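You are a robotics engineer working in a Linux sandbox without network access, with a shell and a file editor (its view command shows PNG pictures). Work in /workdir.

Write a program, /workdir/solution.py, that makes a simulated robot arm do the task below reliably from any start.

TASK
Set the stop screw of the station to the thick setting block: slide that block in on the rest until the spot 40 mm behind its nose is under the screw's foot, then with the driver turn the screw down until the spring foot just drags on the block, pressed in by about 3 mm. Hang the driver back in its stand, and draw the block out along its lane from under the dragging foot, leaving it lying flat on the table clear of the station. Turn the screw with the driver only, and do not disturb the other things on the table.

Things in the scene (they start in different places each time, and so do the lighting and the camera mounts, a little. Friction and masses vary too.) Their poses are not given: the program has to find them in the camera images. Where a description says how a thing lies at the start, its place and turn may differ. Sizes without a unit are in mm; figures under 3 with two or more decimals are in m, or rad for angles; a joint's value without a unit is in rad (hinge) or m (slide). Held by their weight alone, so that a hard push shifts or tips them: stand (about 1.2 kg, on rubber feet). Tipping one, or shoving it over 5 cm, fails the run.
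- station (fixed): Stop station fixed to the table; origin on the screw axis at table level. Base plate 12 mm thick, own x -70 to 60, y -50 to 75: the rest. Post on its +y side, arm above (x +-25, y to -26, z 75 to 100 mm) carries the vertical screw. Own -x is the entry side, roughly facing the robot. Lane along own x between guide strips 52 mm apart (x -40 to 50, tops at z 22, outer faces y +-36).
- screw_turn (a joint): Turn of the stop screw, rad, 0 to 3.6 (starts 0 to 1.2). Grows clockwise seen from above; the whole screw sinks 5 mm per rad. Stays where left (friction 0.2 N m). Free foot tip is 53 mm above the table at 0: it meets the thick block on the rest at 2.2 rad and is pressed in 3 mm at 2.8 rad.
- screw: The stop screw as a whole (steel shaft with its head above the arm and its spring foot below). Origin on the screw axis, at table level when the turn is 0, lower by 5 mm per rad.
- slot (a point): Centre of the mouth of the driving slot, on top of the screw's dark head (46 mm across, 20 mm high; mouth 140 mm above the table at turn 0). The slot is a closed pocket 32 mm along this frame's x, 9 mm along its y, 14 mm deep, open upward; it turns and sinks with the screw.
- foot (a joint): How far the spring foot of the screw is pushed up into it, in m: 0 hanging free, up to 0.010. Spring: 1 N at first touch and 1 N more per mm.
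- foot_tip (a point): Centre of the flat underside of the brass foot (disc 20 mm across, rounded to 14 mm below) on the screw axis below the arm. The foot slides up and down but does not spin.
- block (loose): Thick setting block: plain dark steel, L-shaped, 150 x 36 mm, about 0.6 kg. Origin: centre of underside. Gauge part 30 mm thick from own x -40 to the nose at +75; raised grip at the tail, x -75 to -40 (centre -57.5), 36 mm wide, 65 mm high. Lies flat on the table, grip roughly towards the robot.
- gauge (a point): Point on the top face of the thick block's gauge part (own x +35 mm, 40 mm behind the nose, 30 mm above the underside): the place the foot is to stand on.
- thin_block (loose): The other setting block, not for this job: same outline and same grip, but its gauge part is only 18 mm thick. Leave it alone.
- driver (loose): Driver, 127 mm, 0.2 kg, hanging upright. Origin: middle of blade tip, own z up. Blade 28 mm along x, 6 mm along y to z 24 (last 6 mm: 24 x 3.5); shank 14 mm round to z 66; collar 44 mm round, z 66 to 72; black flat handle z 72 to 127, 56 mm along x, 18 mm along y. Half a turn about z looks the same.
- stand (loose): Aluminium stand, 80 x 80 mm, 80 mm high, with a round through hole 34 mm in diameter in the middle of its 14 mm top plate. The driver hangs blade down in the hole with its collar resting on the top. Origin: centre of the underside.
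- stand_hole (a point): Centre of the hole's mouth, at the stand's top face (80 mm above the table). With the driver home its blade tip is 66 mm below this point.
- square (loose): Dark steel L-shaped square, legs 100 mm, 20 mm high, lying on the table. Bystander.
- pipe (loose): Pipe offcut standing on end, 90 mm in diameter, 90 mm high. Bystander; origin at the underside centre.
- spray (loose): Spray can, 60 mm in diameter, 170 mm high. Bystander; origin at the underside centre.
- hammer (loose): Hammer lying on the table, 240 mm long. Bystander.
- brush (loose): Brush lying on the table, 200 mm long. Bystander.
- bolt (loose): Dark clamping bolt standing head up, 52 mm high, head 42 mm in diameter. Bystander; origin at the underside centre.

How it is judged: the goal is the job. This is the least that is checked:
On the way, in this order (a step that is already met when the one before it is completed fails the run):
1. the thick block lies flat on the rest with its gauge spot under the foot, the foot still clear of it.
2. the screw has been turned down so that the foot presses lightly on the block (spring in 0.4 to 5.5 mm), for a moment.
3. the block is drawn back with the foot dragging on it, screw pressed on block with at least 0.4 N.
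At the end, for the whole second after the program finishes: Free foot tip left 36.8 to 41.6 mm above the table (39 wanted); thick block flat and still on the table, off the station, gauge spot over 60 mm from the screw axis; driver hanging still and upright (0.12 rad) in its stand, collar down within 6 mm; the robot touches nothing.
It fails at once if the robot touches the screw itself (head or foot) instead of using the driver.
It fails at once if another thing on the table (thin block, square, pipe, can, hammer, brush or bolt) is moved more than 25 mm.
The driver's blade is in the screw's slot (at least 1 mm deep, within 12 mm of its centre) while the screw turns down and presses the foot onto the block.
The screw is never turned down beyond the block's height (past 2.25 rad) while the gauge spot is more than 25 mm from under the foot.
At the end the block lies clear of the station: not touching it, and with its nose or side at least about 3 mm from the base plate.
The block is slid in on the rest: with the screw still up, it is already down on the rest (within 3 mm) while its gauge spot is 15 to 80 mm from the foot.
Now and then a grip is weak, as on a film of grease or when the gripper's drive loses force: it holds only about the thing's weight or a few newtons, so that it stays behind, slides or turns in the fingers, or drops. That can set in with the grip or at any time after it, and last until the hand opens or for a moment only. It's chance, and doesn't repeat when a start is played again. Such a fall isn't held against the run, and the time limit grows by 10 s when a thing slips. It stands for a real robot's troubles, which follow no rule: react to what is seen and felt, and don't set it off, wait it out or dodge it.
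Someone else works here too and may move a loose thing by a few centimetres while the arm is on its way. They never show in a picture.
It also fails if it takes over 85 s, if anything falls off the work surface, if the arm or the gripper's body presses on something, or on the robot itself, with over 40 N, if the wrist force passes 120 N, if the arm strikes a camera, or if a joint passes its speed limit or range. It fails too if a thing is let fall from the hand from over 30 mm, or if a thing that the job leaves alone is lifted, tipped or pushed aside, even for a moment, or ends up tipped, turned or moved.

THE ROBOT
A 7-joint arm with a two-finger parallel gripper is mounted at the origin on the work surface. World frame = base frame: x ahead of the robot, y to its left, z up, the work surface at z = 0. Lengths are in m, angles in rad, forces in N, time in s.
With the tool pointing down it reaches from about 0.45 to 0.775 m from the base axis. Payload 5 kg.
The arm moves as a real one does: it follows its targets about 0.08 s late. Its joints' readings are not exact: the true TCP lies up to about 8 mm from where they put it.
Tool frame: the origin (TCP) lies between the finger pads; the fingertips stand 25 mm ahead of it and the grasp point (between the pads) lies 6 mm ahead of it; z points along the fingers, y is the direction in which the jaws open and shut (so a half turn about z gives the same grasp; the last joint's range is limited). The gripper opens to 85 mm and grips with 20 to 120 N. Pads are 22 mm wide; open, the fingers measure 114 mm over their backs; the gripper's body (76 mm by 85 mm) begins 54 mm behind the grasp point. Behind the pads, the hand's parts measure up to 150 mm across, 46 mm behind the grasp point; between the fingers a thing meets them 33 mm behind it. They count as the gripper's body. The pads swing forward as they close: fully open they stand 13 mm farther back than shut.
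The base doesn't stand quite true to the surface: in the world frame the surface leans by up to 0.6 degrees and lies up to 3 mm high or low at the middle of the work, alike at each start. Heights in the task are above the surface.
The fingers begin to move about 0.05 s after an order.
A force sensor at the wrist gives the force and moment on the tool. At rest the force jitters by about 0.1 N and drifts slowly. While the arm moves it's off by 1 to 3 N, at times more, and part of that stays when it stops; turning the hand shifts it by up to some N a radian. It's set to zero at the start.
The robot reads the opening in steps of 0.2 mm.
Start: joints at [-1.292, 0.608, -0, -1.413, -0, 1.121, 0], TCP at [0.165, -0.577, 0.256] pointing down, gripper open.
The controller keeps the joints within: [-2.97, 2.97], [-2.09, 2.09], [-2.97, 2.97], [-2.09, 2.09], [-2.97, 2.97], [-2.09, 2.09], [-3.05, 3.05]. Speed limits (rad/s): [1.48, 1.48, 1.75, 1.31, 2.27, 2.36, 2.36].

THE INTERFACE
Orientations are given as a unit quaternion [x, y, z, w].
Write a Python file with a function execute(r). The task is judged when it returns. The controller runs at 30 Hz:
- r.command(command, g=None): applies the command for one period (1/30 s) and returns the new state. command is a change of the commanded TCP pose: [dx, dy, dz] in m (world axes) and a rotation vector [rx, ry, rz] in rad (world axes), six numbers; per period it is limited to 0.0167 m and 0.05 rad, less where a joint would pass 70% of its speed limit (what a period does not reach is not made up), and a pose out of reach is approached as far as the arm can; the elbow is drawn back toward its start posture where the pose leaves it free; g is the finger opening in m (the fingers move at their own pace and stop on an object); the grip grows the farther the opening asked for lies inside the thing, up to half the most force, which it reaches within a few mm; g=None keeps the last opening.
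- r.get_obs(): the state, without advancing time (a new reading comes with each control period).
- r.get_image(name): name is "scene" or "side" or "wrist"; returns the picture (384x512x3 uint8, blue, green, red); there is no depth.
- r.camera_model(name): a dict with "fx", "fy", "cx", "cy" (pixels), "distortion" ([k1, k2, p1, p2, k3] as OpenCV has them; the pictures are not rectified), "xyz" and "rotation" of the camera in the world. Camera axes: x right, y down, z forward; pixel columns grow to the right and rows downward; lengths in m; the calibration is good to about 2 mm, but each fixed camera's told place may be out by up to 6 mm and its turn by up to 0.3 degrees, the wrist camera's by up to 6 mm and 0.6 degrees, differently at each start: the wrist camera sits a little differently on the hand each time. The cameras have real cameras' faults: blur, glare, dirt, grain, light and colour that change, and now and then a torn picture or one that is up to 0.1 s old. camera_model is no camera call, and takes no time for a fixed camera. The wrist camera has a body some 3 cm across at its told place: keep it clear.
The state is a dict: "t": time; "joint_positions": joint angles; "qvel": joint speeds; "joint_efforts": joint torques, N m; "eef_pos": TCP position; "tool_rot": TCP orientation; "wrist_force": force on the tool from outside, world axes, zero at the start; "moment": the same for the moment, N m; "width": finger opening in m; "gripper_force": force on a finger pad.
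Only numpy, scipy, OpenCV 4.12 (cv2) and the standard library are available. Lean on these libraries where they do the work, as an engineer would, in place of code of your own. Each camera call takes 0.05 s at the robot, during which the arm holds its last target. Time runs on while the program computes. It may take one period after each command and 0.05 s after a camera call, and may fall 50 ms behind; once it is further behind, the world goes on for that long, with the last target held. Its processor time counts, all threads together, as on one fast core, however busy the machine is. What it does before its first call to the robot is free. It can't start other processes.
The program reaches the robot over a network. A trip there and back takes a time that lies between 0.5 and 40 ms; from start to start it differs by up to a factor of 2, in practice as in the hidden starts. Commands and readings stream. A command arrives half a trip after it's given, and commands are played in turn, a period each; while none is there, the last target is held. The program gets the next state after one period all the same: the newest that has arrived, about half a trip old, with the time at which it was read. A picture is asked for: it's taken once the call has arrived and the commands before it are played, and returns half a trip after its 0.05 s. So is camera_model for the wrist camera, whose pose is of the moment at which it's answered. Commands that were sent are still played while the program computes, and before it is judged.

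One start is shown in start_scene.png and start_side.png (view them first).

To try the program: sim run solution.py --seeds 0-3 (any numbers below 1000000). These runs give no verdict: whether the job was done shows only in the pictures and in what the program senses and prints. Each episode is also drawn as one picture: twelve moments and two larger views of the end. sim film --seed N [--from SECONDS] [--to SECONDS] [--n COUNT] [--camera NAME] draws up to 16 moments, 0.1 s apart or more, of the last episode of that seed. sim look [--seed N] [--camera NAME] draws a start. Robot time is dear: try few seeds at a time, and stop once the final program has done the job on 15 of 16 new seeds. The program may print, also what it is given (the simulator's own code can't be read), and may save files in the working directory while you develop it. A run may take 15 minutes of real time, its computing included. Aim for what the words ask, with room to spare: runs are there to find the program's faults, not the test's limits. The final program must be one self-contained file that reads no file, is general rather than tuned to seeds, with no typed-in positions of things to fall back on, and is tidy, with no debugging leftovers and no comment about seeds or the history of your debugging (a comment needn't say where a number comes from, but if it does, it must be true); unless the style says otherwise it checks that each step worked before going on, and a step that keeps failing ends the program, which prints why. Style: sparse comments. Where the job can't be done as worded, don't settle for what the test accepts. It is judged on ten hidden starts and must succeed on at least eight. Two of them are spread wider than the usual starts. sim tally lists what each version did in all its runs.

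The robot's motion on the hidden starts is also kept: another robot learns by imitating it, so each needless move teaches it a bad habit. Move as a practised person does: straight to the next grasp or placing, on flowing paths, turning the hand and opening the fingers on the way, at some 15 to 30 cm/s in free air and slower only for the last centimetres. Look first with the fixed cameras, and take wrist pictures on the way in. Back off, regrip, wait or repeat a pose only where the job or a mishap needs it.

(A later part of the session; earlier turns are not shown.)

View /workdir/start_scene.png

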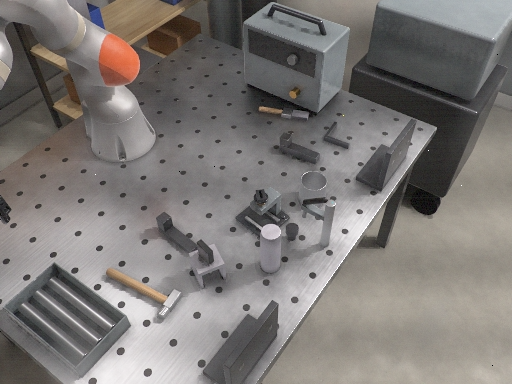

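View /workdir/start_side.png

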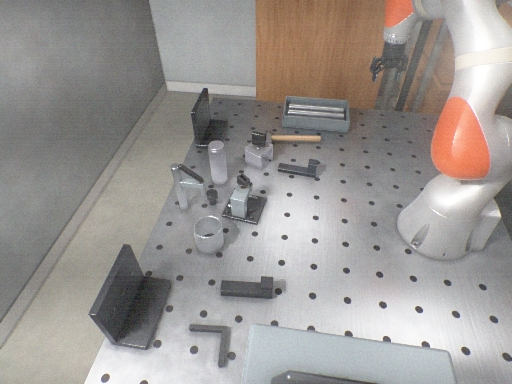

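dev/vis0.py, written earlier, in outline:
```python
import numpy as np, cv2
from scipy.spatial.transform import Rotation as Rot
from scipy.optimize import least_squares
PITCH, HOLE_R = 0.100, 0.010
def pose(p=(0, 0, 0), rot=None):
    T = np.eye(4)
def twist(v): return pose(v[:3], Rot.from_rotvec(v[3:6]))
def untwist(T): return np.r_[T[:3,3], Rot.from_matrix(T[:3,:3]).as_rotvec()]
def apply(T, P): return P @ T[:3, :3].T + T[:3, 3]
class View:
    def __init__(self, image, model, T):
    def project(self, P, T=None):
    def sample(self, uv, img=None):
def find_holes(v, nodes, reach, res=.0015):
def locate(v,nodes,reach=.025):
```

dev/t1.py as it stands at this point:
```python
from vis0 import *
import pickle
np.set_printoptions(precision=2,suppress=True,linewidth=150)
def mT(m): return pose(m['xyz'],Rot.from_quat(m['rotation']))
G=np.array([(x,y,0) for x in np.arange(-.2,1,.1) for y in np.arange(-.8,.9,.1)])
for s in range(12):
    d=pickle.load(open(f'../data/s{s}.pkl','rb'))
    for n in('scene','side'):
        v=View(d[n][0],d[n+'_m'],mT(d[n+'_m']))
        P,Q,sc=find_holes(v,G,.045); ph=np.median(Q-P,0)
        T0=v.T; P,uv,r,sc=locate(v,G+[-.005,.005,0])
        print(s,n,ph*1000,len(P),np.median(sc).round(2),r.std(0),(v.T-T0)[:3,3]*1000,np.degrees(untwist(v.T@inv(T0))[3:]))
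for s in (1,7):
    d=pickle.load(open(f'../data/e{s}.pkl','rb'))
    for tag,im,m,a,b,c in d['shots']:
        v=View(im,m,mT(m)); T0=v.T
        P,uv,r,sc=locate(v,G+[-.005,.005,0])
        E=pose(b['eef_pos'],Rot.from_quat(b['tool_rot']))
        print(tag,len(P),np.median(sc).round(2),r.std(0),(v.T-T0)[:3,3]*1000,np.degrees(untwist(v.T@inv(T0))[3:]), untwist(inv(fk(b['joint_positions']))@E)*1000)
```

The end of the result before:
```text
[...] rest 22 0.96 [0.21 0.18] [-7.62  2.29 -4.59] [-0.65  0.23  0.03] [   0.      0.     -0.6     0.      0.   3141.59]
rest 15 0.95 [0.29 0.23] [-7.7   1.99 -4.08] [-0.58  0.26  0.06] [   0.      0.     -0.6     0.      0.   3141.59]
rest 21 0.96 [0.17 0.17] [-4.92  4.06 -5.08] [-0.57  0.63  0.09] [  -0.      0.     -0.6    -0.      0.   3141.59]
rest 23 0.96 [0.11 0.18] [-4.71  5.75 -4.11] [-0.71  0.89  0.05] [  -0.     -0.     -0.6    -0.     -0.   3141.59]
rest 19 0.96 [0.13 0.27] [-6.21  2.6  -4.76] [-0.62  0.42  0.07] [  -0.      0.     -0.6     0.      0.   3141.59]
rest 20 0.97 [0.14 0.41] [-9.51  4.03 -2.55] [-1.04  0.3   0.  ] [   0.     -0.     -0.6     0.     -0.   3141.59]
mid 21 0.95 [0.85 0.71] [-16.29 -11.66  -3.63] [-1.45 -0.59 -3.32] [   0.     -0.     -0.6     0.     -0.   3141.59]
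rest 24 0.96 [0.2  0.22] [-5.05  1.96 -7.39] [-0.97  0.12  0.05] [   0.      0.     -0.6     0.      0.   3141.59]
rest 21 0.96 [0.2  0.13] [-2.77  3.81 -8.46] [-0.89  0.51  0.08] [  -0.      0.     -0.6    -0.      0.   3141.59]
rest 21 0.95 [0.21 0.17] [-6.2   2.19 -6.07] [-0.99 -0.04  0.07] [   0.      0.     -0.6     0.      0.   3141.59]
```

```bash
cd /workdir/dev; cat > t2.py <<'E'
from vis0 import *
import pickle
np.set_printoptions(precision=2,suppress=True,linewidth=150)
def mT(m): return pose(m['xyz'],Rot.from_quat(m['rotation']))
G=np.array([(x,y,0) for x in np.arange(-.2,1,.1) for y in np.arange(-.8,.9,.1)])+[-.005,.005,0]
F=pose((0,0,-.0006),Rot.from_euler('z',np.pi))
for s in (1,7):
    d=pickle.load(open(f'../data/e{s}.pkl','rb'))
    obs=[]
    sh=[('rest',d['wrist'][0],d['wrist_m'],0,d['obs'],0)]+d['shots']
    for tag,im,m,a,b,c in sh:
        if tag!='rest': continue
        v=View(im,m,mT(m)); T0=v.T
        P,uv,r,sc=locate(v,G)
        obs.append((v,P,uv,b['joint_positions']))
    X0=inv(fk(b['joint_positions'])@F)@mT(m)
    for jo in (0,1):
        def cam(x,q): return twist(x[:6])@fk(q+x[12:19]*jo)@F@twist(np.r_[x[6:9],0,0,0])@X0@twist(np.r_[0,0,0,x[9:12]])
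        sig=np.r_[[.01]*3,[.01]*3,[.004]*3,[.006]*3,[.004]*7]
        def res(x): return np.r_[np.concatenate([(v.project(P,cam(x,q))-uv).ravel()/.2 for v,P,uv,q in obs]),x/sig]
        f=least_squares(res,np.zeros(19),loss='soft_l1')
        print(s,jo,'rms',f.fun[:-19].std()*.2,'base',f.x[:6]*1000,'he',f.x[6:12]*1000,'dq',f.x[12:]*1000)
        print('  sd',np.sqrt(np.diag(inv(f.jac.T@f.jac)))*1000)
        for v,P,uv,q in obs: print('    ',untwist(inv(cam(f.x,q))@v.T)*1000)
E
python3 t2.py
```

```text
1 0 rms 1.36626397341652 base [-10.18   5.48   0.27 -12.35   7.54 -10.22] he [  2.82   2.89   0.01  -1.49   5.65 -12.89] dq [0. 0. 0. 0. 0. 0. 0.]
  sd [0.06 0.11 3.72 0.29 0.35 0.17 0.21 0.14 3.71 0.55 0.29 0.22 4.   4.   4.   4.   4.   4.   4.  ]
     [ -3.35  -2.3    7.17 -10.44  -4.77  -1.07]
     [-1.36 -1.06  2.33 -0.99 -4.67 -1.79]
     [-1.2  -0.62  1.51  1.27 -3.19 -1.87]
     [-1.58  1.98  1.76  0.61  3.07  0.93]
     [-0.51  0.85  0.29  1.72  1.91 -0.32]
     [-0.4   0.51  0.28  0.86  1.53 -0.59]
     [-0.02 -0.03  0.03  1.23 -0.87 -0.39]
     [ 1.12  0.14  0.12  2.09 -2.62 -1.39]
     [-0.3   0.68  0.02  0.92  0.77  0.14]
     [-0.06  1.82 -0.49  5.59  1.54  0.79]
     [-0.92  2.32 -0.54  6.15  7.7   2.33]
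     [-1.1  -0.24 -0.36 -5.09  2.97  0.73]
     [ 0.63  1.92 -0.11  6.68  7.13  1.31]
1 1 rms 0.18445650000866518 base [-5.08  5.08 -1.73 -8.38 -2.93 -0.17] he [ 2.14  3.79 -0.26  1.23  2.53 -3.42] dq [-0.03  5.68 -4.7  -2.22 -5.09  3.96 -1.43]
  sd [0.06 0.06 3.68 0.16 0.26 3.73 0.11 0.29 3.67 0.27 1.06 3.62 3.71 0.41 0.37 0.43 0.34 0.39 3.76]
     [ 0.17 -0.16  0.11 -0.44 -0.5   0.06]
     [-0.14  0.13  0.    0.31  0.5   0.02]
     [ 0.41  0.64  0.25  1.66 -0.63 -0.72]
     [-0.17  0.05  0.01  0.14  0.29  0.09]
     [ 0.23  0.16  0.07  0.21 -0.16 -0.64]
     [ 0.1  -0.09 -0.08 -0.62 -0.01 -0.29]
     [ 0.05  0.28 -0.05  1.   -0.26  0.45]
     [ 0.16  0.05  0.03  0.11 -0.26  0.03]
     [ 0.39  0.34  0.12  0.83 -0.84 -0.18]
     [-0.06 -0.02 -0.1  -0.1  -0.05  0.19]
     [-0.1   0.    0.1   0.32  0.14  0.17]
     [ 0.07 -0.06  0.01 -0.06 -0.38  0.36]
     [-0.14  0.21  0.04  0.57  0.21 -0.25]
7 0 rms 1.423253391794097 base [ -9.68   5.22   0.85 -12.17   8.94 -10.  ] he [ -0.07   1.29  -0.16   2.68   0.79 -10.66] dq [0. 0. 0. 0. 0. 0. 0.]
  sd [0.06 0.11 3.73 0.32 0.37 0.17 0.2  0.15 3.72 0.53 0.31 0.21 4.   4.   4.   4.   4.   4.   4.  ]
     [ -2.79  -2.45   7.58 -10.67  -5.63  -0.87]
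     [-1.19 -1.42  2.52 -2.17 -5.32 -1.92]
     [-1.27 -0.98  1.38 -0.11 -3.35 -1.65]
     [-1.22  2.13  1.93  0.56  2.55  0.33]
     [-0.38  1.08  0.21  2.31  1.33  0.25]
     [ 0.06  0.8   0.16  1.81  0.28 -0.41]
     [-0.4  -0.86 -0.15 -1.12  0.01 -1.13]
     [ 0.86  0.03  0.06  1.93 -2.17 -1.21]
     [-0.81  0.14 -0.23 -0.54  1.99 -0.26]
     [ 0.62  1.26 -0.54  4.11  0.04  0.52]
     [-0.45  1.54 -0.69  4.24  6.74  1.59]
     [-0.9  -0.58 -0.35 -6.04  2.71 -0.18]
     [0.53 1.88 0.01 6.97 7.33 1.33]
7 1 rms 0.20550354550648017 base [-4.62  4.98 -1.41 -8.07 -2.27  0.04] he [-0.53  2.23 -0.34  4.84 -2.3  -2.61] dq [ 0.01  6.09 -5.06 -1.81 -4.84  4.24 -0.64]
  sd [0.06 0.06 3.67 0.17 0.26 3.73 0.11 0.26 3.67 0.28 0.99 3.37 3.71 0.42 0.41 0.46 0.37 0.42 3.5 ]
     [ 0.15 -0.14  0.18  0.13 -0.35  0.68]
     [-0.29 -0.26  0.06 -0.65  0.69  0.2 ]
     [ 0.13  0.21  0.05  0.43 -0.19 -0.19]
     [-0.22  0.42  0.17  0.83  0.56 -0.05]
     [ 0.18  0.4  -0.01  0.96 -0.23  0.2 ]
     [ 0.38  0.25 -0.22  0.48 -0.76  0.14]
     [-0.32 -0.42 -0.2  -1.06  0.65 -0.2 ]
     [-0.09  0.27  0.02  0.68  0.14  0.27]
     [-0.18 -0.16 -0.09 -0.54  0.56 -0.34]
     [ 0.3  -0.43 -0.1  -1.08 -0.72  0.41]
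     [ 0.25 -0.75 -0.01 -1.5  -0.53 -0.22]
     [ 0.28 -0.21  0.08 -0.46 -0.74 -0.44]
     [-0.33  0.28  0.15  0.89  0.73  0.04]
```

```bash
cd /workdir/dev; cat > vis.py <<'E'
import cv2
import numpy as np
from scipy.optimize import least_squares
from scipy.spatial.transform import Rotation as Rot

cv2.setNumThreads(1)
inv = np.linalg.inv
norm = np.linalg.norm
MM = 1e-3
PITCH, HOLE_RADIUS = 0.100, 0.010      # the table's grid of holes


def pose(p=(0, 0, 0), rotvec=(0, 0, 0)):
    T = np.eye(4)
    T[:3, :3] = cv2.Rodrigues(np.array(rotvec, float))[0]
    T[:3, 3] = p
    return T


def flat(x, y, yaw, z=0.0):
    return pose((x, y, z), (0, 0, yaw))


def twist(v):
    return pose(v[:3], v[3:6])


def untwist(T):
    return np.r_[T[:3, 3], Rot.from_matrix(T[:3, :3]).as_rotvec()]


def from_quat(p, quat):
    return pose(p, Rot.from_quat(quat).as_rotvec())


def apply(T, P):
    return np.asarray(P) @ T[:3, :3].T + T[:3, 3]


def yaw_of(T):
    return np.arctan2(T[1, 0], T[0, 0])


def wrap(a, period=2 * np.pi):
    return (a + period / 2) % period - period / 2


class Shape:
    """Boxes (x0, x1, y0, y1, z0, z1 in mm) and the short pieces of their true edges."""

    def __init__(self, boxes, hiders=(), rings=(), step=10):
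        b = np.array(list(boxes) + list(hiders), float)
        self.lo, self.hi = b[:, ::2] * MM, b[:, 1::2] * MM
        points, spans = [], []
        for lo, hi in zip(self.lo[:len(boxes)], self.hi):
            for a in range(3):
                u, w = (a + 1) % 3, (a + 2) % 3
                n = max(1, round((hi[a] - lo[a]) / (step * MM)))
                for k, i, j in np.ndindex(n, 2, 2):
                    p, span, around = np.zeros(3), np.zeros(3), np.zeros((4, 3))
                    span[a] = (hi[a] - lo[a]) / n
                    p[[a, u, w]] = lo[a] + (k + 0.5) * span[a], (lo, hi)[i][u], (lo, hi)[j][w]
                    around[:, [u, w]] = np.array([(1, 1), (1, -1), (-1, 1), (-1, -1)]) * 1e-4
                    q = (p + around)[:, None]
                    filled = ((q > self.lo) & (q < self.hi)).all(2).any(1).sum()
                    if filled in (1, 3) and not any(norm(p - o) < 1e-4 for o in points):
                        points.append(p)
                        spans.append(span)
        for radius, z in rings:
            for a in np.arange(20) * np.pi / 10:
                points.append(np.array([radius * np.cos(a), radius * np.sin(a), z]) * MM)
                spans.append(np.array([-np.sin(a), np.cos(a), 0]) * radius * MM * np.pi / 10)
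        self.points, self.spans = np.array(points), np.array(spans)

    def hides(self, points, eye):
        ray = (eye - points)[:, None] + 1e-9
        t0 = (self.lo + 2e-4 - points[:, None]) / ray
        t1 = (self.hi - 2e-4 - points[:, None]) / ray
        near, far = np.minimum(t0, t1).max(2), np.maximum(t0, t1).min(2)
        return ((near < far) & (far > 0) & (near < 1)).any(1)


def block_shape(thickness):
    return Shape([(-40, 75, -18, 18, 0, thickness), (-75, -40, -18, 18, 0, 65)])


THICK, THIN = block_shape(30), block_shape(18)
STATION = Shape([(-70, 60, -50, 75, 0, 12), (-40, 50, 26, 36, 12, 22), (-40, 50, -36, -26, 12, 22),
                 (-25, 25, 40, 70, 12, 75), (-25, 25, -26, 70, 75, 100)],
                hiders=[(-21, 21, -21, 21, 100.5, 138), (-8, 8, -8, 8, 50, 74.5)])
HEAD = Shape([(-21, 21, 4.5, 12.5, -14, 0), (-21, 21, -12.5, -4.5, -14, 0), (16, 21, -4.5, 4.5, -14, 0),
              (-21, -16, -4.5, 4.5, -14, 0)], hiders=[(-16, 16, -16, 16, -20, -14.1)], rings=[(23, -14)], step=7)
STAND = Shape([(-40, 40, -40, 40, 66, 80), (-40, 40, 30, 40, 0, 66), (-40, 40, -40, -30, 0, 66)])
HANDLE = Shape([(-28, 28, -9, 9, 72, 127)], step=8)


class View:
    """An undistorted picture with the pose T of its camera."""

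    def __init__(self, image, model, T):
        self.K = np.array([[model['fx'], 0, model['cx']], [0, model['fy'], model['cy']], [0, 0, 1]])
        self.T, self.hiders = T, []
        gray = cv2.cvtColor(np.float32(image), cv2.COLOR_BGR2GRAY)
        if np.any(model['distortion']):
            gray = cv2.undistort(gray, self.K, np.asarray(model['distortion'], float))
        self.gray = gray
        self.log = cv2.GaussianBlur(np.log(gray + 0.25 * gray.mean() + 2), (0, 0), 0.6)

    def project(self, P, T=None):
        T = self.T if T is None else T
        c = (P - T[:3, 3]) @ (T[:3, :3] @ self.K.T)
        return c[..., :2] / np.maximum(c[..., 2:], 1e-3)

    def inside(self, uv, margin):
        return ((uv > margin) & (uv < np.array(self.gray.shape[::-1]) - 1 - margin)).all(-1)

    def sees(self, P, hiders=()):
        ok = self.inside(self.project(P), 4)
        for shape, T in [*self.hiders, *hiders]:
            back = inv(T)
            ok &= ~shape.hides(apply(back, P), apply(back, self.T[:3, 3]))
        return ok

    def plan(self, z, corner, size, res):
        """The picture laid on the level z, as a map with x along its columns."""
        onto = np.array([[res, 0, corner[0]], [0, res, corner[1]], [0, 0, z], [0, 0, 1]])
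        return cv2.warpPerspective(self.log, self.K @ inv(self.T)[:3] @ onto, size,
                                   flags=cv2.INTER_LINEAR | cv2.WARP_INVERSE_MAP, borderMode=cv2.BORDER_REPLICATE)


def sample(image, uv):
    return cv2.remap(image, np.float32(uv), None, cv2.INTER_LINEAR, borderMode=cv2.BORDER_REPLICATE)


def vertex(left, mid, right):
    return 0.5 * (left - right) / np.minimum(left - 2 * mid + right, -1e-9)


def find_holes(view, nodes, reach, res=0.002):
    """The grid nodes at which a hole is seen within reach, and where on the table it appears."""
    nodes = nodes[view.inside(view.project(nodes), 8)]
    half, k = round(0.016 / res), round(reach / res)
    a = np.arange(-half - k, half + k + 1) * res
    offsets = np.stack([*np.meshgrid(a, a), np.zeros((len(a), len(a)))], -1)
    patches = sample(view.gray, view.project((nodes[:, None, None] + offsets).reshape(-1, len(a), 3)))
    disc = np.float32(np.clip((norm(offsets[k:-k, k:-k], axis=2) - HOLE_RADIUS) / 0.003, -0.5, 0.5))
    match = cv2.matchTemplate(np.pad(patches, ((0, 2 * half), (0, 0))), disc, cv2.TM_CCOEFF_NORMED)
    found = []
    for node, m in zip(nodes, match.reshape(len(nodes), len(a), -1)[:, :2 * k + 1]):
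        i, j = np.unravel_index(m.argmax(), m.shape)
        if 0 < i < 2 * k and 0 < j < 2 * k and m[i, j] > 0.85:
            shift = j - k + vertex(*m[i, j - 1:j + 2]), i - k + vertex(*m[i - 1:i + 2, j]), 0
            found.append((node, node + np.array(shift) * res))
    found = np.array(found).reshape(-1, 2, 3)
    return found[:, 0], found[:, 1]


def locate(view, nodes, reach):
    """Moves the view onto the hole grid. Returns the holes used, their pixels and the misfit in pixels."""
    for within in (reach, 0.006):
        seen, spots = find_holes(view, nodes, within)
        if len(seen) < 6:
            return seen, spots[:, :2], np.inf
        uv, T = view.project(spots), view.T
        fit = least_squares(lambda x: np.r_[(view.project(seen, T @ twist(x)) - uv).ravel(), x / 0.1], np.zeros(6),
                            loss='cauchy', f_scale=0.5, max_nfev=12, ftol=1e-3)
        view.T = T @ twist(fit.x)
    misfit = norm(fit.fun[:-6].reshape(-1, 2), axis=1)
    good = misfit < 1.0
    return seen[good], uv[good], np.percentile(misfit, 75)


def sweep(shape, views, centre, reach, yaws, res, z=0.0):
    """Edge evidence for an upright shape at every place of a region: best score and yaw per cell, cell positions."""
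    pad = int(np.abs(shape.points[:, :2]).max() * 1.5 / res)
    n = np.round(np.broadcast_to(reach, 2) / res).astype(int)
    w, h = 2 * n + 1
    corner = np.asarray(centre) - (n + pad) * res
    level = shape.spans[:, 2] == 0
    points, spans = shape.points[level], shape.spans[level]
    angles = np.arctan2(spans[:, 1], spans[:, 0])
    total = np.zeros((len(yaws), h, w), np.float32)
    count = np.zeros(len(yaws))
    for view in views:
        maps = {}
        for height in np.unique(points[:, 2]):
            plan = view.plan(height + z, corner, (int(w + 2 * pad), int(h + 2 * pad)), res)
            gx, gy = cv2.Sobel(plan, -1, 1, 0, scale=0.125), cv2.Sobel(plan, -1, 0, 1, scale=0.125)
            power = gx * gx + gy * gy + 0.05 ** 2
            maps[height] = (gy * gy - gx * gx) / power, -2 * gx * gy / power
        for i, yaw in enumerate(yaws):
            T = flat(*centre, yaw, z)
            shown = ~shape.hides(points, apply(inv(T), view.T[:3, 3]))
            cells = np.round(points[shown] @ T[:2, :3].T / res).astype(int) + pad
            along = {}
            for (cx, cy), height, angle in zip(cells.tolist(), points[shown, 2].tolist(), angles[shown].tolist()):
                if (height, angle) not in along:
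                    a = 2 * (yaw + angle)
                    along[height, angle] = cv2.addWeighted(maps[height][0], np.cos(a), maps[height][1], np.sin(a), 0)
                total[i] += along[height, angle][cy:cy + h, cx:cx + w]
            count[i] += shown.sum()
    total /= np.float32(count)[:, None, None]
    cells = np.stack(np.meshgrid(np.arange(w), np.arange(h)), -1)
    return total.max(0), np.asarray(yaws)[total.argmax(0)], centre + (cells - n) * res


def peaks(score, count, apart):
    tops = np.argwhere(score == cv2.dilate(score, np.ones((2 * apart + 1,) * 2)))
    return [tuple(ij) for ij in tops[np.argsort(-score[tuple(tops.T)])[:count]]]


ACROSS = np.arange(-5, 5.01, 0.5)
PLANAR = np.eye(6)[[0, 1, 5]]


def edge_profiles(shape, T, view, hiders):
    """For the visible edge pieces: own points, pixel normals, and the contrast across each."""
    P, spans = apply(T, shape.points), shape.spans @ T[:3, :3].T
    uv = view.project(P)
    run = view.project(P + spans / 2) - view.project(P - spans / 2)
    length = norm(run, axis=1)
    use = view.sees(P, [(shape, T), *hiders]) & (length > 1.2)
    if not use.any():
        return np.zeros((0, 3)), np.zeros((0, 2)), np.zeros((0, len(ACROSS)))
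    normal = run[use, ::-1] * [1, -1] / length[use, None]
    across = np.arange(-5.5, 5.51, 0.5)
    grid = (uv[use, None, None] + run[use, None, None] * np.linspace(-0.4, 0.4, 5)[:, None, None]
            + normal[:, None, None] * across[:, None])
    values = sample(view.log, grid.reshape(-1, len(across), 2)).reshape(-1, 5, len(across)).mean(1)
    return shape.points[use], normal, np.abs(values[:, 2:] - values[:, :-2])


def fit_edges(shape, T, views, freedom=PLANAR, hiders=(), widths=(2.0, 1.2, 0.8)):
    """Pulls a shape onto the edges in the views. Returns pose, share of edges found, information matrix."""
    for width in widths:
        rows, gaps, weights = [], [], []
        for view in views:
            own, normal, contrast = edge_profiles(shape, T, view, hiders)
            uv = view.project(apply(T, own))
            rows.append(np.stack([((view.project(apply(T @ twist(f * 1e-4), own)) - uv) * normal).sum(1) / 1e-4
                                  for f in freedom], 1))
            mid = contrast[:, 1:-1]
            strength = mid ** 2 / (mid ** 2 + 0.04 ** 2) * ((mid >= contrast[:, :-2]) & (mid > contrast[:, 2:]))
            gaps.append(ACROSS[1:-1] + 0.5 * np.clip(vertex(contrast[:, :-2], mid, contrast[:, 2:]), -1, 1))
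            weights.append(strength * (0.75 + 0.25 * mid / (mid.max(1, keepdims=True) + 1e-9)))
        J, gaps, weights = np.vstack(rows), np.vstack(gaps), np.vstack(weights)
        if len(J) < 8:
            return T, 0.0, np.zeros((len(freedom),) * 2)
        x, each = np.zeros(len(freedom)), np.arange(len(J))
        for _ in range(4):
            support = weights * np.exp(-0.5 * ((gaps - (J @ x)[:, None]) / width) ** 2)
            best = support.argmax(1)
            w = support[each, best]
            info = J.T @ (J * w[:, None])
            x = np.linalg.solve(info + np.eye(len(x)) * 100, J.T @ (w * gaps[each, best]))
        T = T @ twist(x @ freedom)
    return T, w.mean(), info
E
cat > t3.py <<'E'
from vis import *
import pickle,time,sys
np.set_printoptions(precision=3,suppress=True,linewidth=150)
G=np.array([(x,y,0) for x in np.arange(-.2,1,.1) for y in np.arange(-.8,.9,.1)])+[-.005,.005,0]
def mT(m): return from_quat(m['xyz'],m['rotation'])
def fixed(d):
    vs=[]
    for n in('scene','side'):
        v=View(np.mean(d[n][:2],0),d[n+'_m'],mT(d[n+'_m'])); locate(v,G,.03); vs.append(v)
    return vs
def draw(im,v,shape,T,k,col=(0,0,255)):
    P=apply(T,shape.points); S=shape.spans@T[:3,:3].T; ok=v.sees(P,[(shape,T)])
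    a=(v.project(P-S*.3)+.5)*k-.5; b=(v.project(P+S*.3)+.5)*k-.5
    for p,q in zip(a[ok],b[ok]): cv2.line(im,tuple((p*16).astype(int)),tuple((q*16).astype(int)),col,1,cv2.LINE_AA,4)
def big(v,k):
    g=cv2.resize(v.gray,None,fx=k,fy=k,interpolation=cv2.INTER_CUBIC).clip(0,255)
    return cv2.cvtColor((255*(g/255)**.6).astype(np.uint8),cv2.COLOR_GRAY2BGR)
def crop(im,v,T,k,h,z=.05):
    c=(v.project(apply(T,[0,0,z]))*k).astype(int); im=cv2.copyMakeBorder(im,h,h,h,h,0); c=np.clip(c,0,[512*k,384*k])
    return im[c[1]:c[1]+2*h,c[0]:c[0]+2*h]
if __name__=='__main__':
  out={}
  for s in range(12):
    d=pickle.load(open(f'../data/s{s}.pkl','rb')); t=time.process_time()
    vs=fixed(d); print('seed',s,'loc',time.process_time()-t)
    C=np.array([.57,0]);R=(.27,.55)
    res={}
    for name,sh,yaws in (('st',STATION,np.arange(-.9,.91,.1)),('thick',THICK,np.arange(-1.3,1.31,.1)),('thin',THIN,np.arange(-1.3,1.31,.1)),('stand',STAND,np.arange(0,np.pi,np.pi/20)),('handle',HANDLE,np.arange(0,np.pi,np.pi/14))):
        t=time.process_time()
        sc,yw,xy=sweep(sh,vs,C,R,yaws,.004); t1=time.process_time()
        L=[]
        for ij in peaks(sc,4,8):
            T,q,_=fit_edges(sh,flat(*xy[ij],yw[ij]),vs); L.append((q,sc[ij],T))
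        print('  ',name,'%.2f %.2f'%(t1-t,time.process_time()-t1),' | '.join('%.2f %.2f (%.3f %.3f %.2f)'%(b,q,T[0,3],T[1,3],yaw_of(T)) for q,b,T in L))
        res[name]=L
    out[s]=res
  pickle.dump(out,open('/tmp/o.pkl','wb'))
E
OMP_NUM_THREADS=1 python3 t3.py
```

```text
seed 0 loc 0.10812946900000009
   st 0.09 0.03 0.51 0.62 (0.632 -0.066 -0.21) | 0.24 0.39 (0.413 -0.390 -0.15) | 0.20 0.30 (0.474 -0.544 0.01) | 0.19 0.24 (0.446 -0.304 0.08)
   thick 0.05 0.02 0.53 0.75 (0.429 -0.316 0.08) | 0.47 0.58 (0.426 0.206 -0.47) | 0.36 0.36 (0.488 -0.407 -0.22) | 0.33 0.33 (0.426 -0.393 -0.18)
   thin 0.05 0.01 0.69 0.77 (0.426 0.208 -0.45) | 0.43 0.56 (0.429 -0.320 -0.00) | 0.33 0.43 (0.806 -0.242 -1.24) | 0.33 0.37 (0.461 -0.540 0.05)
   stand 0.03 0.02 0.43 0.67 (0.573 0.265 0.36) | 0.38 0.43 (0.778 0.162 0.46) | 0.33 0.26 (0.826 0.510 0.00) | 0.26 0.38 (0.613 0.191 0.63)
   handle 0.01 0.01 0.46 0.45 (0.802 -0.188 2.12) | 0.41 0.55 (0.577 0.259 0.70) | 0.39 0.35 (0.477 -0.434 0.08) | 0.38 0.42 (0.516 -0.349 0.02)
seed 1 loc 0.073527122
   st 0.08 0.03 0.57 0.73 (0.543 0.010 0.19) | 0.21 0.23 (0.534 -0.422 0.15) | 0.20 0.23 (0.457 0.482 0.20) | 0.20 0.23 (0.466 0.203 0.27)
   thick 0.05 0.02 0.56 0.74 (0.429 -0.166 0.32) | 0.45 0.53 (0.431 0.252 0.35) | 0.34 0.49 (0.580 0.042 -1.39) | 0.33 0.33 (0.522 -0.434 0.16)
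   thin 0.05 0.01 0.61 0.72 (0.431 0.248 0.28) | 0.45 0.55 (0.430 -0.166 0.33) | 0.40 0.33 (0.437 -0.495 -0.00) | 0.38 0.55 (0.580 0.043 -1.39)
   stand 0.03 0.02 0.36 0.44 (0.763 0.197 0.53) | 0.34 0.25 (0.825 0.494 -0.04) | 0.34 0.55 (0.643 -0.285 2.77) | 0.33 0.49 (0.521 0.037 0.13)
   handle 0.02 0.01 0.45 0.39 (0.505 -0.524 0.04) | 0.38 0.47 (0.831 -0.131 2.04) | 0.37 0.43 (0.524 0.113 0.20) | 0.37 0.51 (0.636 -0.278 0.96)
seed 2 loc 0.07544266099999986
   st 0.09 0.03 0.49 0.63 (0.682 0.086 -0.17) | 0.18 0.24 (0.510 -0.377 0.22) | 0.17 0.25 (0.686 -0.260 -0.01) | 0.16 0.26 (0.329 -0.544 0.01)
   thick 0.05 0.02 0.58 0.73 (0.487 -0.201 -0.24) | 0.40 0.55 (0.469 0.257 -0.21) | 0.35 0.43 (0.505 -0.412 0.25) | 0.34 0.35 (0.495 -0.378 0.22)
   thin 0.05 0.02 0.57 0.75 (0.469 0.257 -0.21) | 0.54 0.61 (0.487 -0.202 -0.25) | 0.37 0.46 (0.499 -0.396 0.23) | 0.31 0.41 (0.822 0.044 -1.15)
   stand 0.03 0.02 0.31 0.50 (0.535 0.424 0.46) | 0.27 0.24 (0.825 0.501 0.01) | 0.25 0.30 (0.714 0.026 1.54) | 0.22 0.22 (0.495 -0.376 0.14)
   handle 0.02 0.01 0.40 0.44 (0.531 -0.440 0.06) | 0.40 0.39 (0.466 -0.437 0.20) | 0.35 0.31 (0.366 0.434 0.01) | 0.34 0.48 (0.680 0.085 2.51)
seed 3 loc 0.07049738299999997
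   st 0.08 0.03 0.51 0.67 (0.640 0.039 0.04) | 0.17 0.31 (0.536 -0.457 0.15) | 0.17 0.23 (0.454 0.185 0.24) | 0.17 0.28 (0.788 0.103 0.50)
   thick 0.05 0.01 0.43 0.66 (0.507 -0.338 -0.75) | 0.43 0.55 (0.429 0.233 0.25) | 0.33 0.32 (0.461 -0.496 0.03) | 0.33 0.35 (0.527 -0.450 0.01)
   thin 0.05 0.02 0.62 0.74 (0.429 0.233 0.24) | 0.38 0.62 (0.507 -0.339 -0.75) | 0.35 0.37 (0.459 -0.499 -0.03) | 0.33 0.40 (0.524 -0.465 -0.08)
   stand 0.04 0.02 0.36 0.58 (0.538 -0.202 2.92) | 0.28 0.25 (0.822 0.502 0.03) | 0.27 0.45 (0.791 0.129 0.48) | 0.25 0.40 (0.712 0.076 0.25)
   handle 0.02 0.01 0.46 0.56 (0.532 -0.196 0.89) | 0.39 0.39 (0.501 -0.523 0.04) | 0.37 0.46 (0.638 0.041 1.97) | 0.37 0.34 (0.599 0.467 1.52)
seed 4 loc 0.07822540999999994
   st 0.09 0.03 0.47 0.64 (0.601 -0.031 -0.18) | 0.22 0.29 (0.473 -0.549 0.10) | 0.21 0.33 (0.511 -0.545 0.01) | 0.15 0.27 (0.651 -0.228 -0.16)
   thick 0.05 0.02 0.53 0.73 (0.497 -0.168 -0.45) | 0.47 0.58 (0.504 0.247 -0.17) | 0.36 0.44 (0.348 -0.542 0.03) | 0.29 0.35 (0.429 -0.503 0.02)
   thin 0.05 0.02 0.60 0.77 (0.504 0.247 -0.18) | 0.49 0.64 (0.497 -0.168 -0.45) | 0.35 0.40 (0.512 -0.442 -0.01) | 0.31 0.39 (0.451 -0.440 -0.07)
   stand 0.03 0.02 0.50 0.69 (0.600 0.345 0.46) | 0.33 0.41 (0.637 0.273 0.45) | 0.31 0.24 (0.828 0.500 0.12) | 0.25 0.39 (0.617 -0.021 2.91)
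   handle 0.02 0.01 0.38 0.36 (0.478 0.345 0.08) | 0.38 0.33 (0.509 -0.471 -0.09) | 0.37 0.42 (0.568 0.416 0.10) | 0.37 0.38 (0.618 -0.078 2.91)
seed 5 loc 0.07847029999999977
   st 0.08 0.03 0.51 0.75 (0.579 0.017 0.15) | 0.21 0.34 (0.474 -0.544 0.02) | 0.20 0.38 (0.570 0.078 0.17) | 0.18 0.22 (0.642 0.376 -0.16)
   thick 0.05 0.02 0.58 0.68 (0.456 0.366 0.59) | 0.33 0.45 (0.615 0.058 -1.37) | 0.33 0.34 (0.411 -0.499 0.07) | 0.31 0.36 (0.792 -0.176 -1.22)
   thin 0.05 0.02 0.49 0.72 (0.429 -0.212 0.54) | 0.48 0.61 (0.456 0.363 0.55) | 0.37 0.50 (0.618 0.048 -1.39) | 0.33 0.39 (0.748 -0.081 -1.07)
   stand 0.04 0.02 0.34 0.38 (0.798 0.208 0.35) | 0.34 0.56 (0.523 -0.275 2.73) | 0.32 0.32 (0.825 0.509 1.59) | 0.29 0.48 (0.561 0.045 0.20)
   handle 0.02 0.01 0.45 0.46 (0.782 -0.122 2.06) | 0.38 0.42 (0.486 0.425 0.44) | 0.36 0.35 (0.508 -0.470 0.13) | 0.35 0.37 (0.462 -0.479 0.21)
seed 6 loc 0.08223987800000021
   st 0.08 0.03 0.64 0.68 (0.696 -0.014 -0.05) | 0.20 0.33 (0.499 -0.405 -0.20) | 0.18 0.27 (0.539 -0.273 0.17) | 0.18 0.20 (0.670 -0.307 0.03)
   thick 0.05 0.01 0.51 0.68 (0.607 0.181 -0.60) | 0.38 0.51 (0.515 -0.300 0.39) | 0.32 0.40 (0.366 -0.540 0.02) | 0.29 0.42 (0.772 -0.012 -1.15)
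   thin 0.05 0.02 0.55 0.72 (0.513 -0.297 0.45) | 0.52 0.60 (0.608 0.182 -0.60) | 0.37 0.47 (0.691 0.043 -0.07) | 0.33 0.44 (0.453 -0.413 -0.20)
   stand 0.03 0.02 0.35 0.50 (0.645 0.271 2.71) | 0.32 0.24 (0.825 0.503 0.03) | 0.29 0.41 (0.723 -0.045 1.79) | 0.25 0.34 (0.698 0.080 2.98)
   handle 0.02 0.01 0.44 0.42 (0.422 -0.436 -0.10) | 0.40 0.68 (0.650 0.261 0.37) | 0.37 0.36 (0.512 -0.447 2.92) | 0.33 0.38 (0.329 -0.523 0.12)
seed 7 loc 0.07924688999999985
   st 0.09 0.03 0.54 0.65 (0.590 -0.052 -0.12) | 0.20 0.23 (0.451 -0.317 0.44) | 0.19 0.24 (0.685 -0.346 -0.32) | 0.17 0.24 (0.471 -0.371 0.38)
   thick 0.05 0.01 0.61 0.71 (0.441 -0.335 0.47) | 0.41 0.51 (0.402 0.244 -0.46) | 0.32 0.31 (0.468 -0.501 0.13) | 0.30 0.41 (0.700 0.072 -1.15)
   thin 0.05 0.01 0.56 0.70 (0.403 0.244 -0.45) | 0.51 0.50 (0.441 -0.334 0.50) | 0.33 0.36 (0.476 -0.455 0.20) | 0.30 0.29 (0.467 -0.497 0.14)
   stand 0.03 0.02 0.29 0.44 (0.731 0.149 0.40) | 0.28 0.57 (0.525 0.316 0.49) | 0.26 0.24 (0.825 0.492 -0.05) | 0.24 0.24 (0.602 0.036 -0.05)
   handle 0.01 0.01 0.45 0.34 (0.506 -0.488 -0.07) | 0.40 0.57 (0.526 0.312 2.21) | 0.36 0.36 (0.500 -0.525 0.07) | 0.35 0.37 (0.519 -0.339 0.39)
seed 8 loc 0.07900706999999985
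   st 0.08 0.03 0.54 0.70 (0.633 0.060 0.14) | 0.20 0.22 (0.710 -0.235 -0.96) | 0.16 0.18 (0.752 0.439 -0.02) | 0.16 0.27 (0.561 0.147 -0.04)
   thick 0.06 0.01 0.54 0.68 (0.536 0.193 -0.19) | 0.43 0.57 (0.452 -0.258 -0.20) | 0.28 0.36 (0.541 -0.394 0.33) | 0.28 0.22 (0.653 -0.277 -0.96)
   thin 0.05 0.02 0.55 0.69 (0.452 -0.256 -0.19) | 0.49 0.57 (0.536 0.192 -0.21) | 0.33 0.27 (0.659 -0.288 -0.98) | 0.28 0.36 (0.725 -0.282 0.50)
   stand 0.03 0.02 0.30 0.29 (0.831 0.499 0.11) | 0.29 0.52 (0.586 0.371 2.91) | 0.26 0.39 (0.656 0.033 1.82) | 0.26 0.40 (0.645 0.079 0.19)
   handle 0.02 0.01 0.40 0.34 (0.589 0.393 1.76) | 0.36 0.37 (0.511 -0.514 -0.04) | 0.36 0.40 (0.324 -0.530 -0.10) | 0.36 0.33 (0.412 -0.530 -0.07)
seed 9 loc 0.07649409999999968
   st 0.08 0.03 0.49 0.69 (0.694 -0.008 0.13) | 0.22 0.43 (0.686 0.051 0.19) | 0.20 0.35 (0.473 -0.544 0.01) | 0.20 0.20 (0.650 -0.279 -0.30)
   thick 0.05 0.01 0.64 0.75 (0.520 0.322 0.47) | 0.49 0.62 (0.440 -0.213 -0.22) | 0.31 0.36 (0.484 -0.498 -0.07) | 0.30 0.36 (0.506 -0.425 -0.08)
   thin 0.05 0.01 0.67 0.79 (0.440 -0.212 -0.20) | 0.53 0.55 (0.518 0.326 0.54) | 0.33 0.35 (0.486 -0.497 -0.03) | 0.30 0.36 (0.506 -0.437 -0.11)
   stand 0.03 0.02 0.36 0.41 (0.759 0.159 0.26) | 0.31 0.49 (0.693 0.010 0.51) | 0.30 0.27 (0.827 0.509 1.57) | 0.27 0.27 (0.540 0.295 0.46)
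   handle 0.02 0.01 0.42 0.49 (0.521 0.415 0.16) | 0.38 0.50 (0.572 0.435 0.96) | 0.38 0.39 (0.510 -0.483 -0.11) | 0.36 0.37 (0.524 -0.264 2.94)
seed 10 loc 0.07279273199999992
   st 0.09 0.03 0.50 0.64 (0.689 -0.006 -0.16) | 0.20 0.26 (0.474 -0.544 0.02) | 0.19 0.24 (0.635 -0.312 -0.38) | 0.19 0.31 (0.510 -0.544 -0.01)
   thick 0.05 0.02 0.55 0.74 (0.543 -0.160 0.56) | 0.50 0.57 (0.466 0.230 -0.43) | 0.38 0.29 (0.507 -0.413 -0.25) | 0.32 0.31 (0.429 -0.403 -0.08)
   thin 0.05 0.02 0.71 0.79 (0.466 0.231 -0.42) | 0.46 0.57 (0.544 -0.161 0.53) | 0.32 0.35 (0.459 -0.539 0.06) | 0.31 0.33 (0.498 -0.428 -0.08)
   stand 0.03 0.02 0.38 0.55 (0.629 0.266 2.78) | 0.28 0.21 (0.827 0.511 0.05) | 0.27 0.35 (0.773 0.186 0.38) | 0.23 0.30 (0.702 0.088 2.81)
   handle 0.02 0.01 0.43 0.34 (0.460 -0.438 -0.11) | 0.43 0.56 (0.631 0.258 2.84) | 0.35 0.40 (0.551 0.513 1.60) | 0.34 0.34 (0.352 -0.536 -0.01)
seed 11 loc 0.08160762900000051
   st 0.08 0.03 0.63 0.70 (0.618 0.080 0.09) | 0.18 0.30 (0.505 -0.543 0.04) | 0.17 0.24 (0.387 0.489 0.07) | 0.17 0.25 (0.435 0.490 0.18)
   thick 0.05 0.01 0.55 0.74 (0.518 0.254 0.43) | 0.49 0.59 (0.421 -0.297 -0.36) | 0.36 0.42 (0.445 -0.503 0.05) | 0.33 0.41 (0.424 -0.542 0.08)
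   thin 0.05 0.01 0.61 0.74 (0.422 -0.296 -0.35) | 0.50 0.60 (0.518 0.254 0.43) | 0.33 0.34 (0.445 -0.497 -0.02) | 0.32 0.37 (0.462 -0.540 0.11)
   stand 0.03 0.02 0.35 0.26 (0.827 0.496 0.00) | 0.27 0.35 (0.623 0.159 0.14) | 0.27 0.38 (0.609 0.105 0.27) | 0.24 0.53 (0.575 0.417 0.25)
   handle 0.02 0.01 0.46 0.57 (0.571 0.432 2.07) | 0.38 0.45 (0.509 -0.511 -0.07) | 0.37 0.36 (0.452 -0.328 2.81) | 0.33 0.41 (0.833 -0.193 2.09)
```

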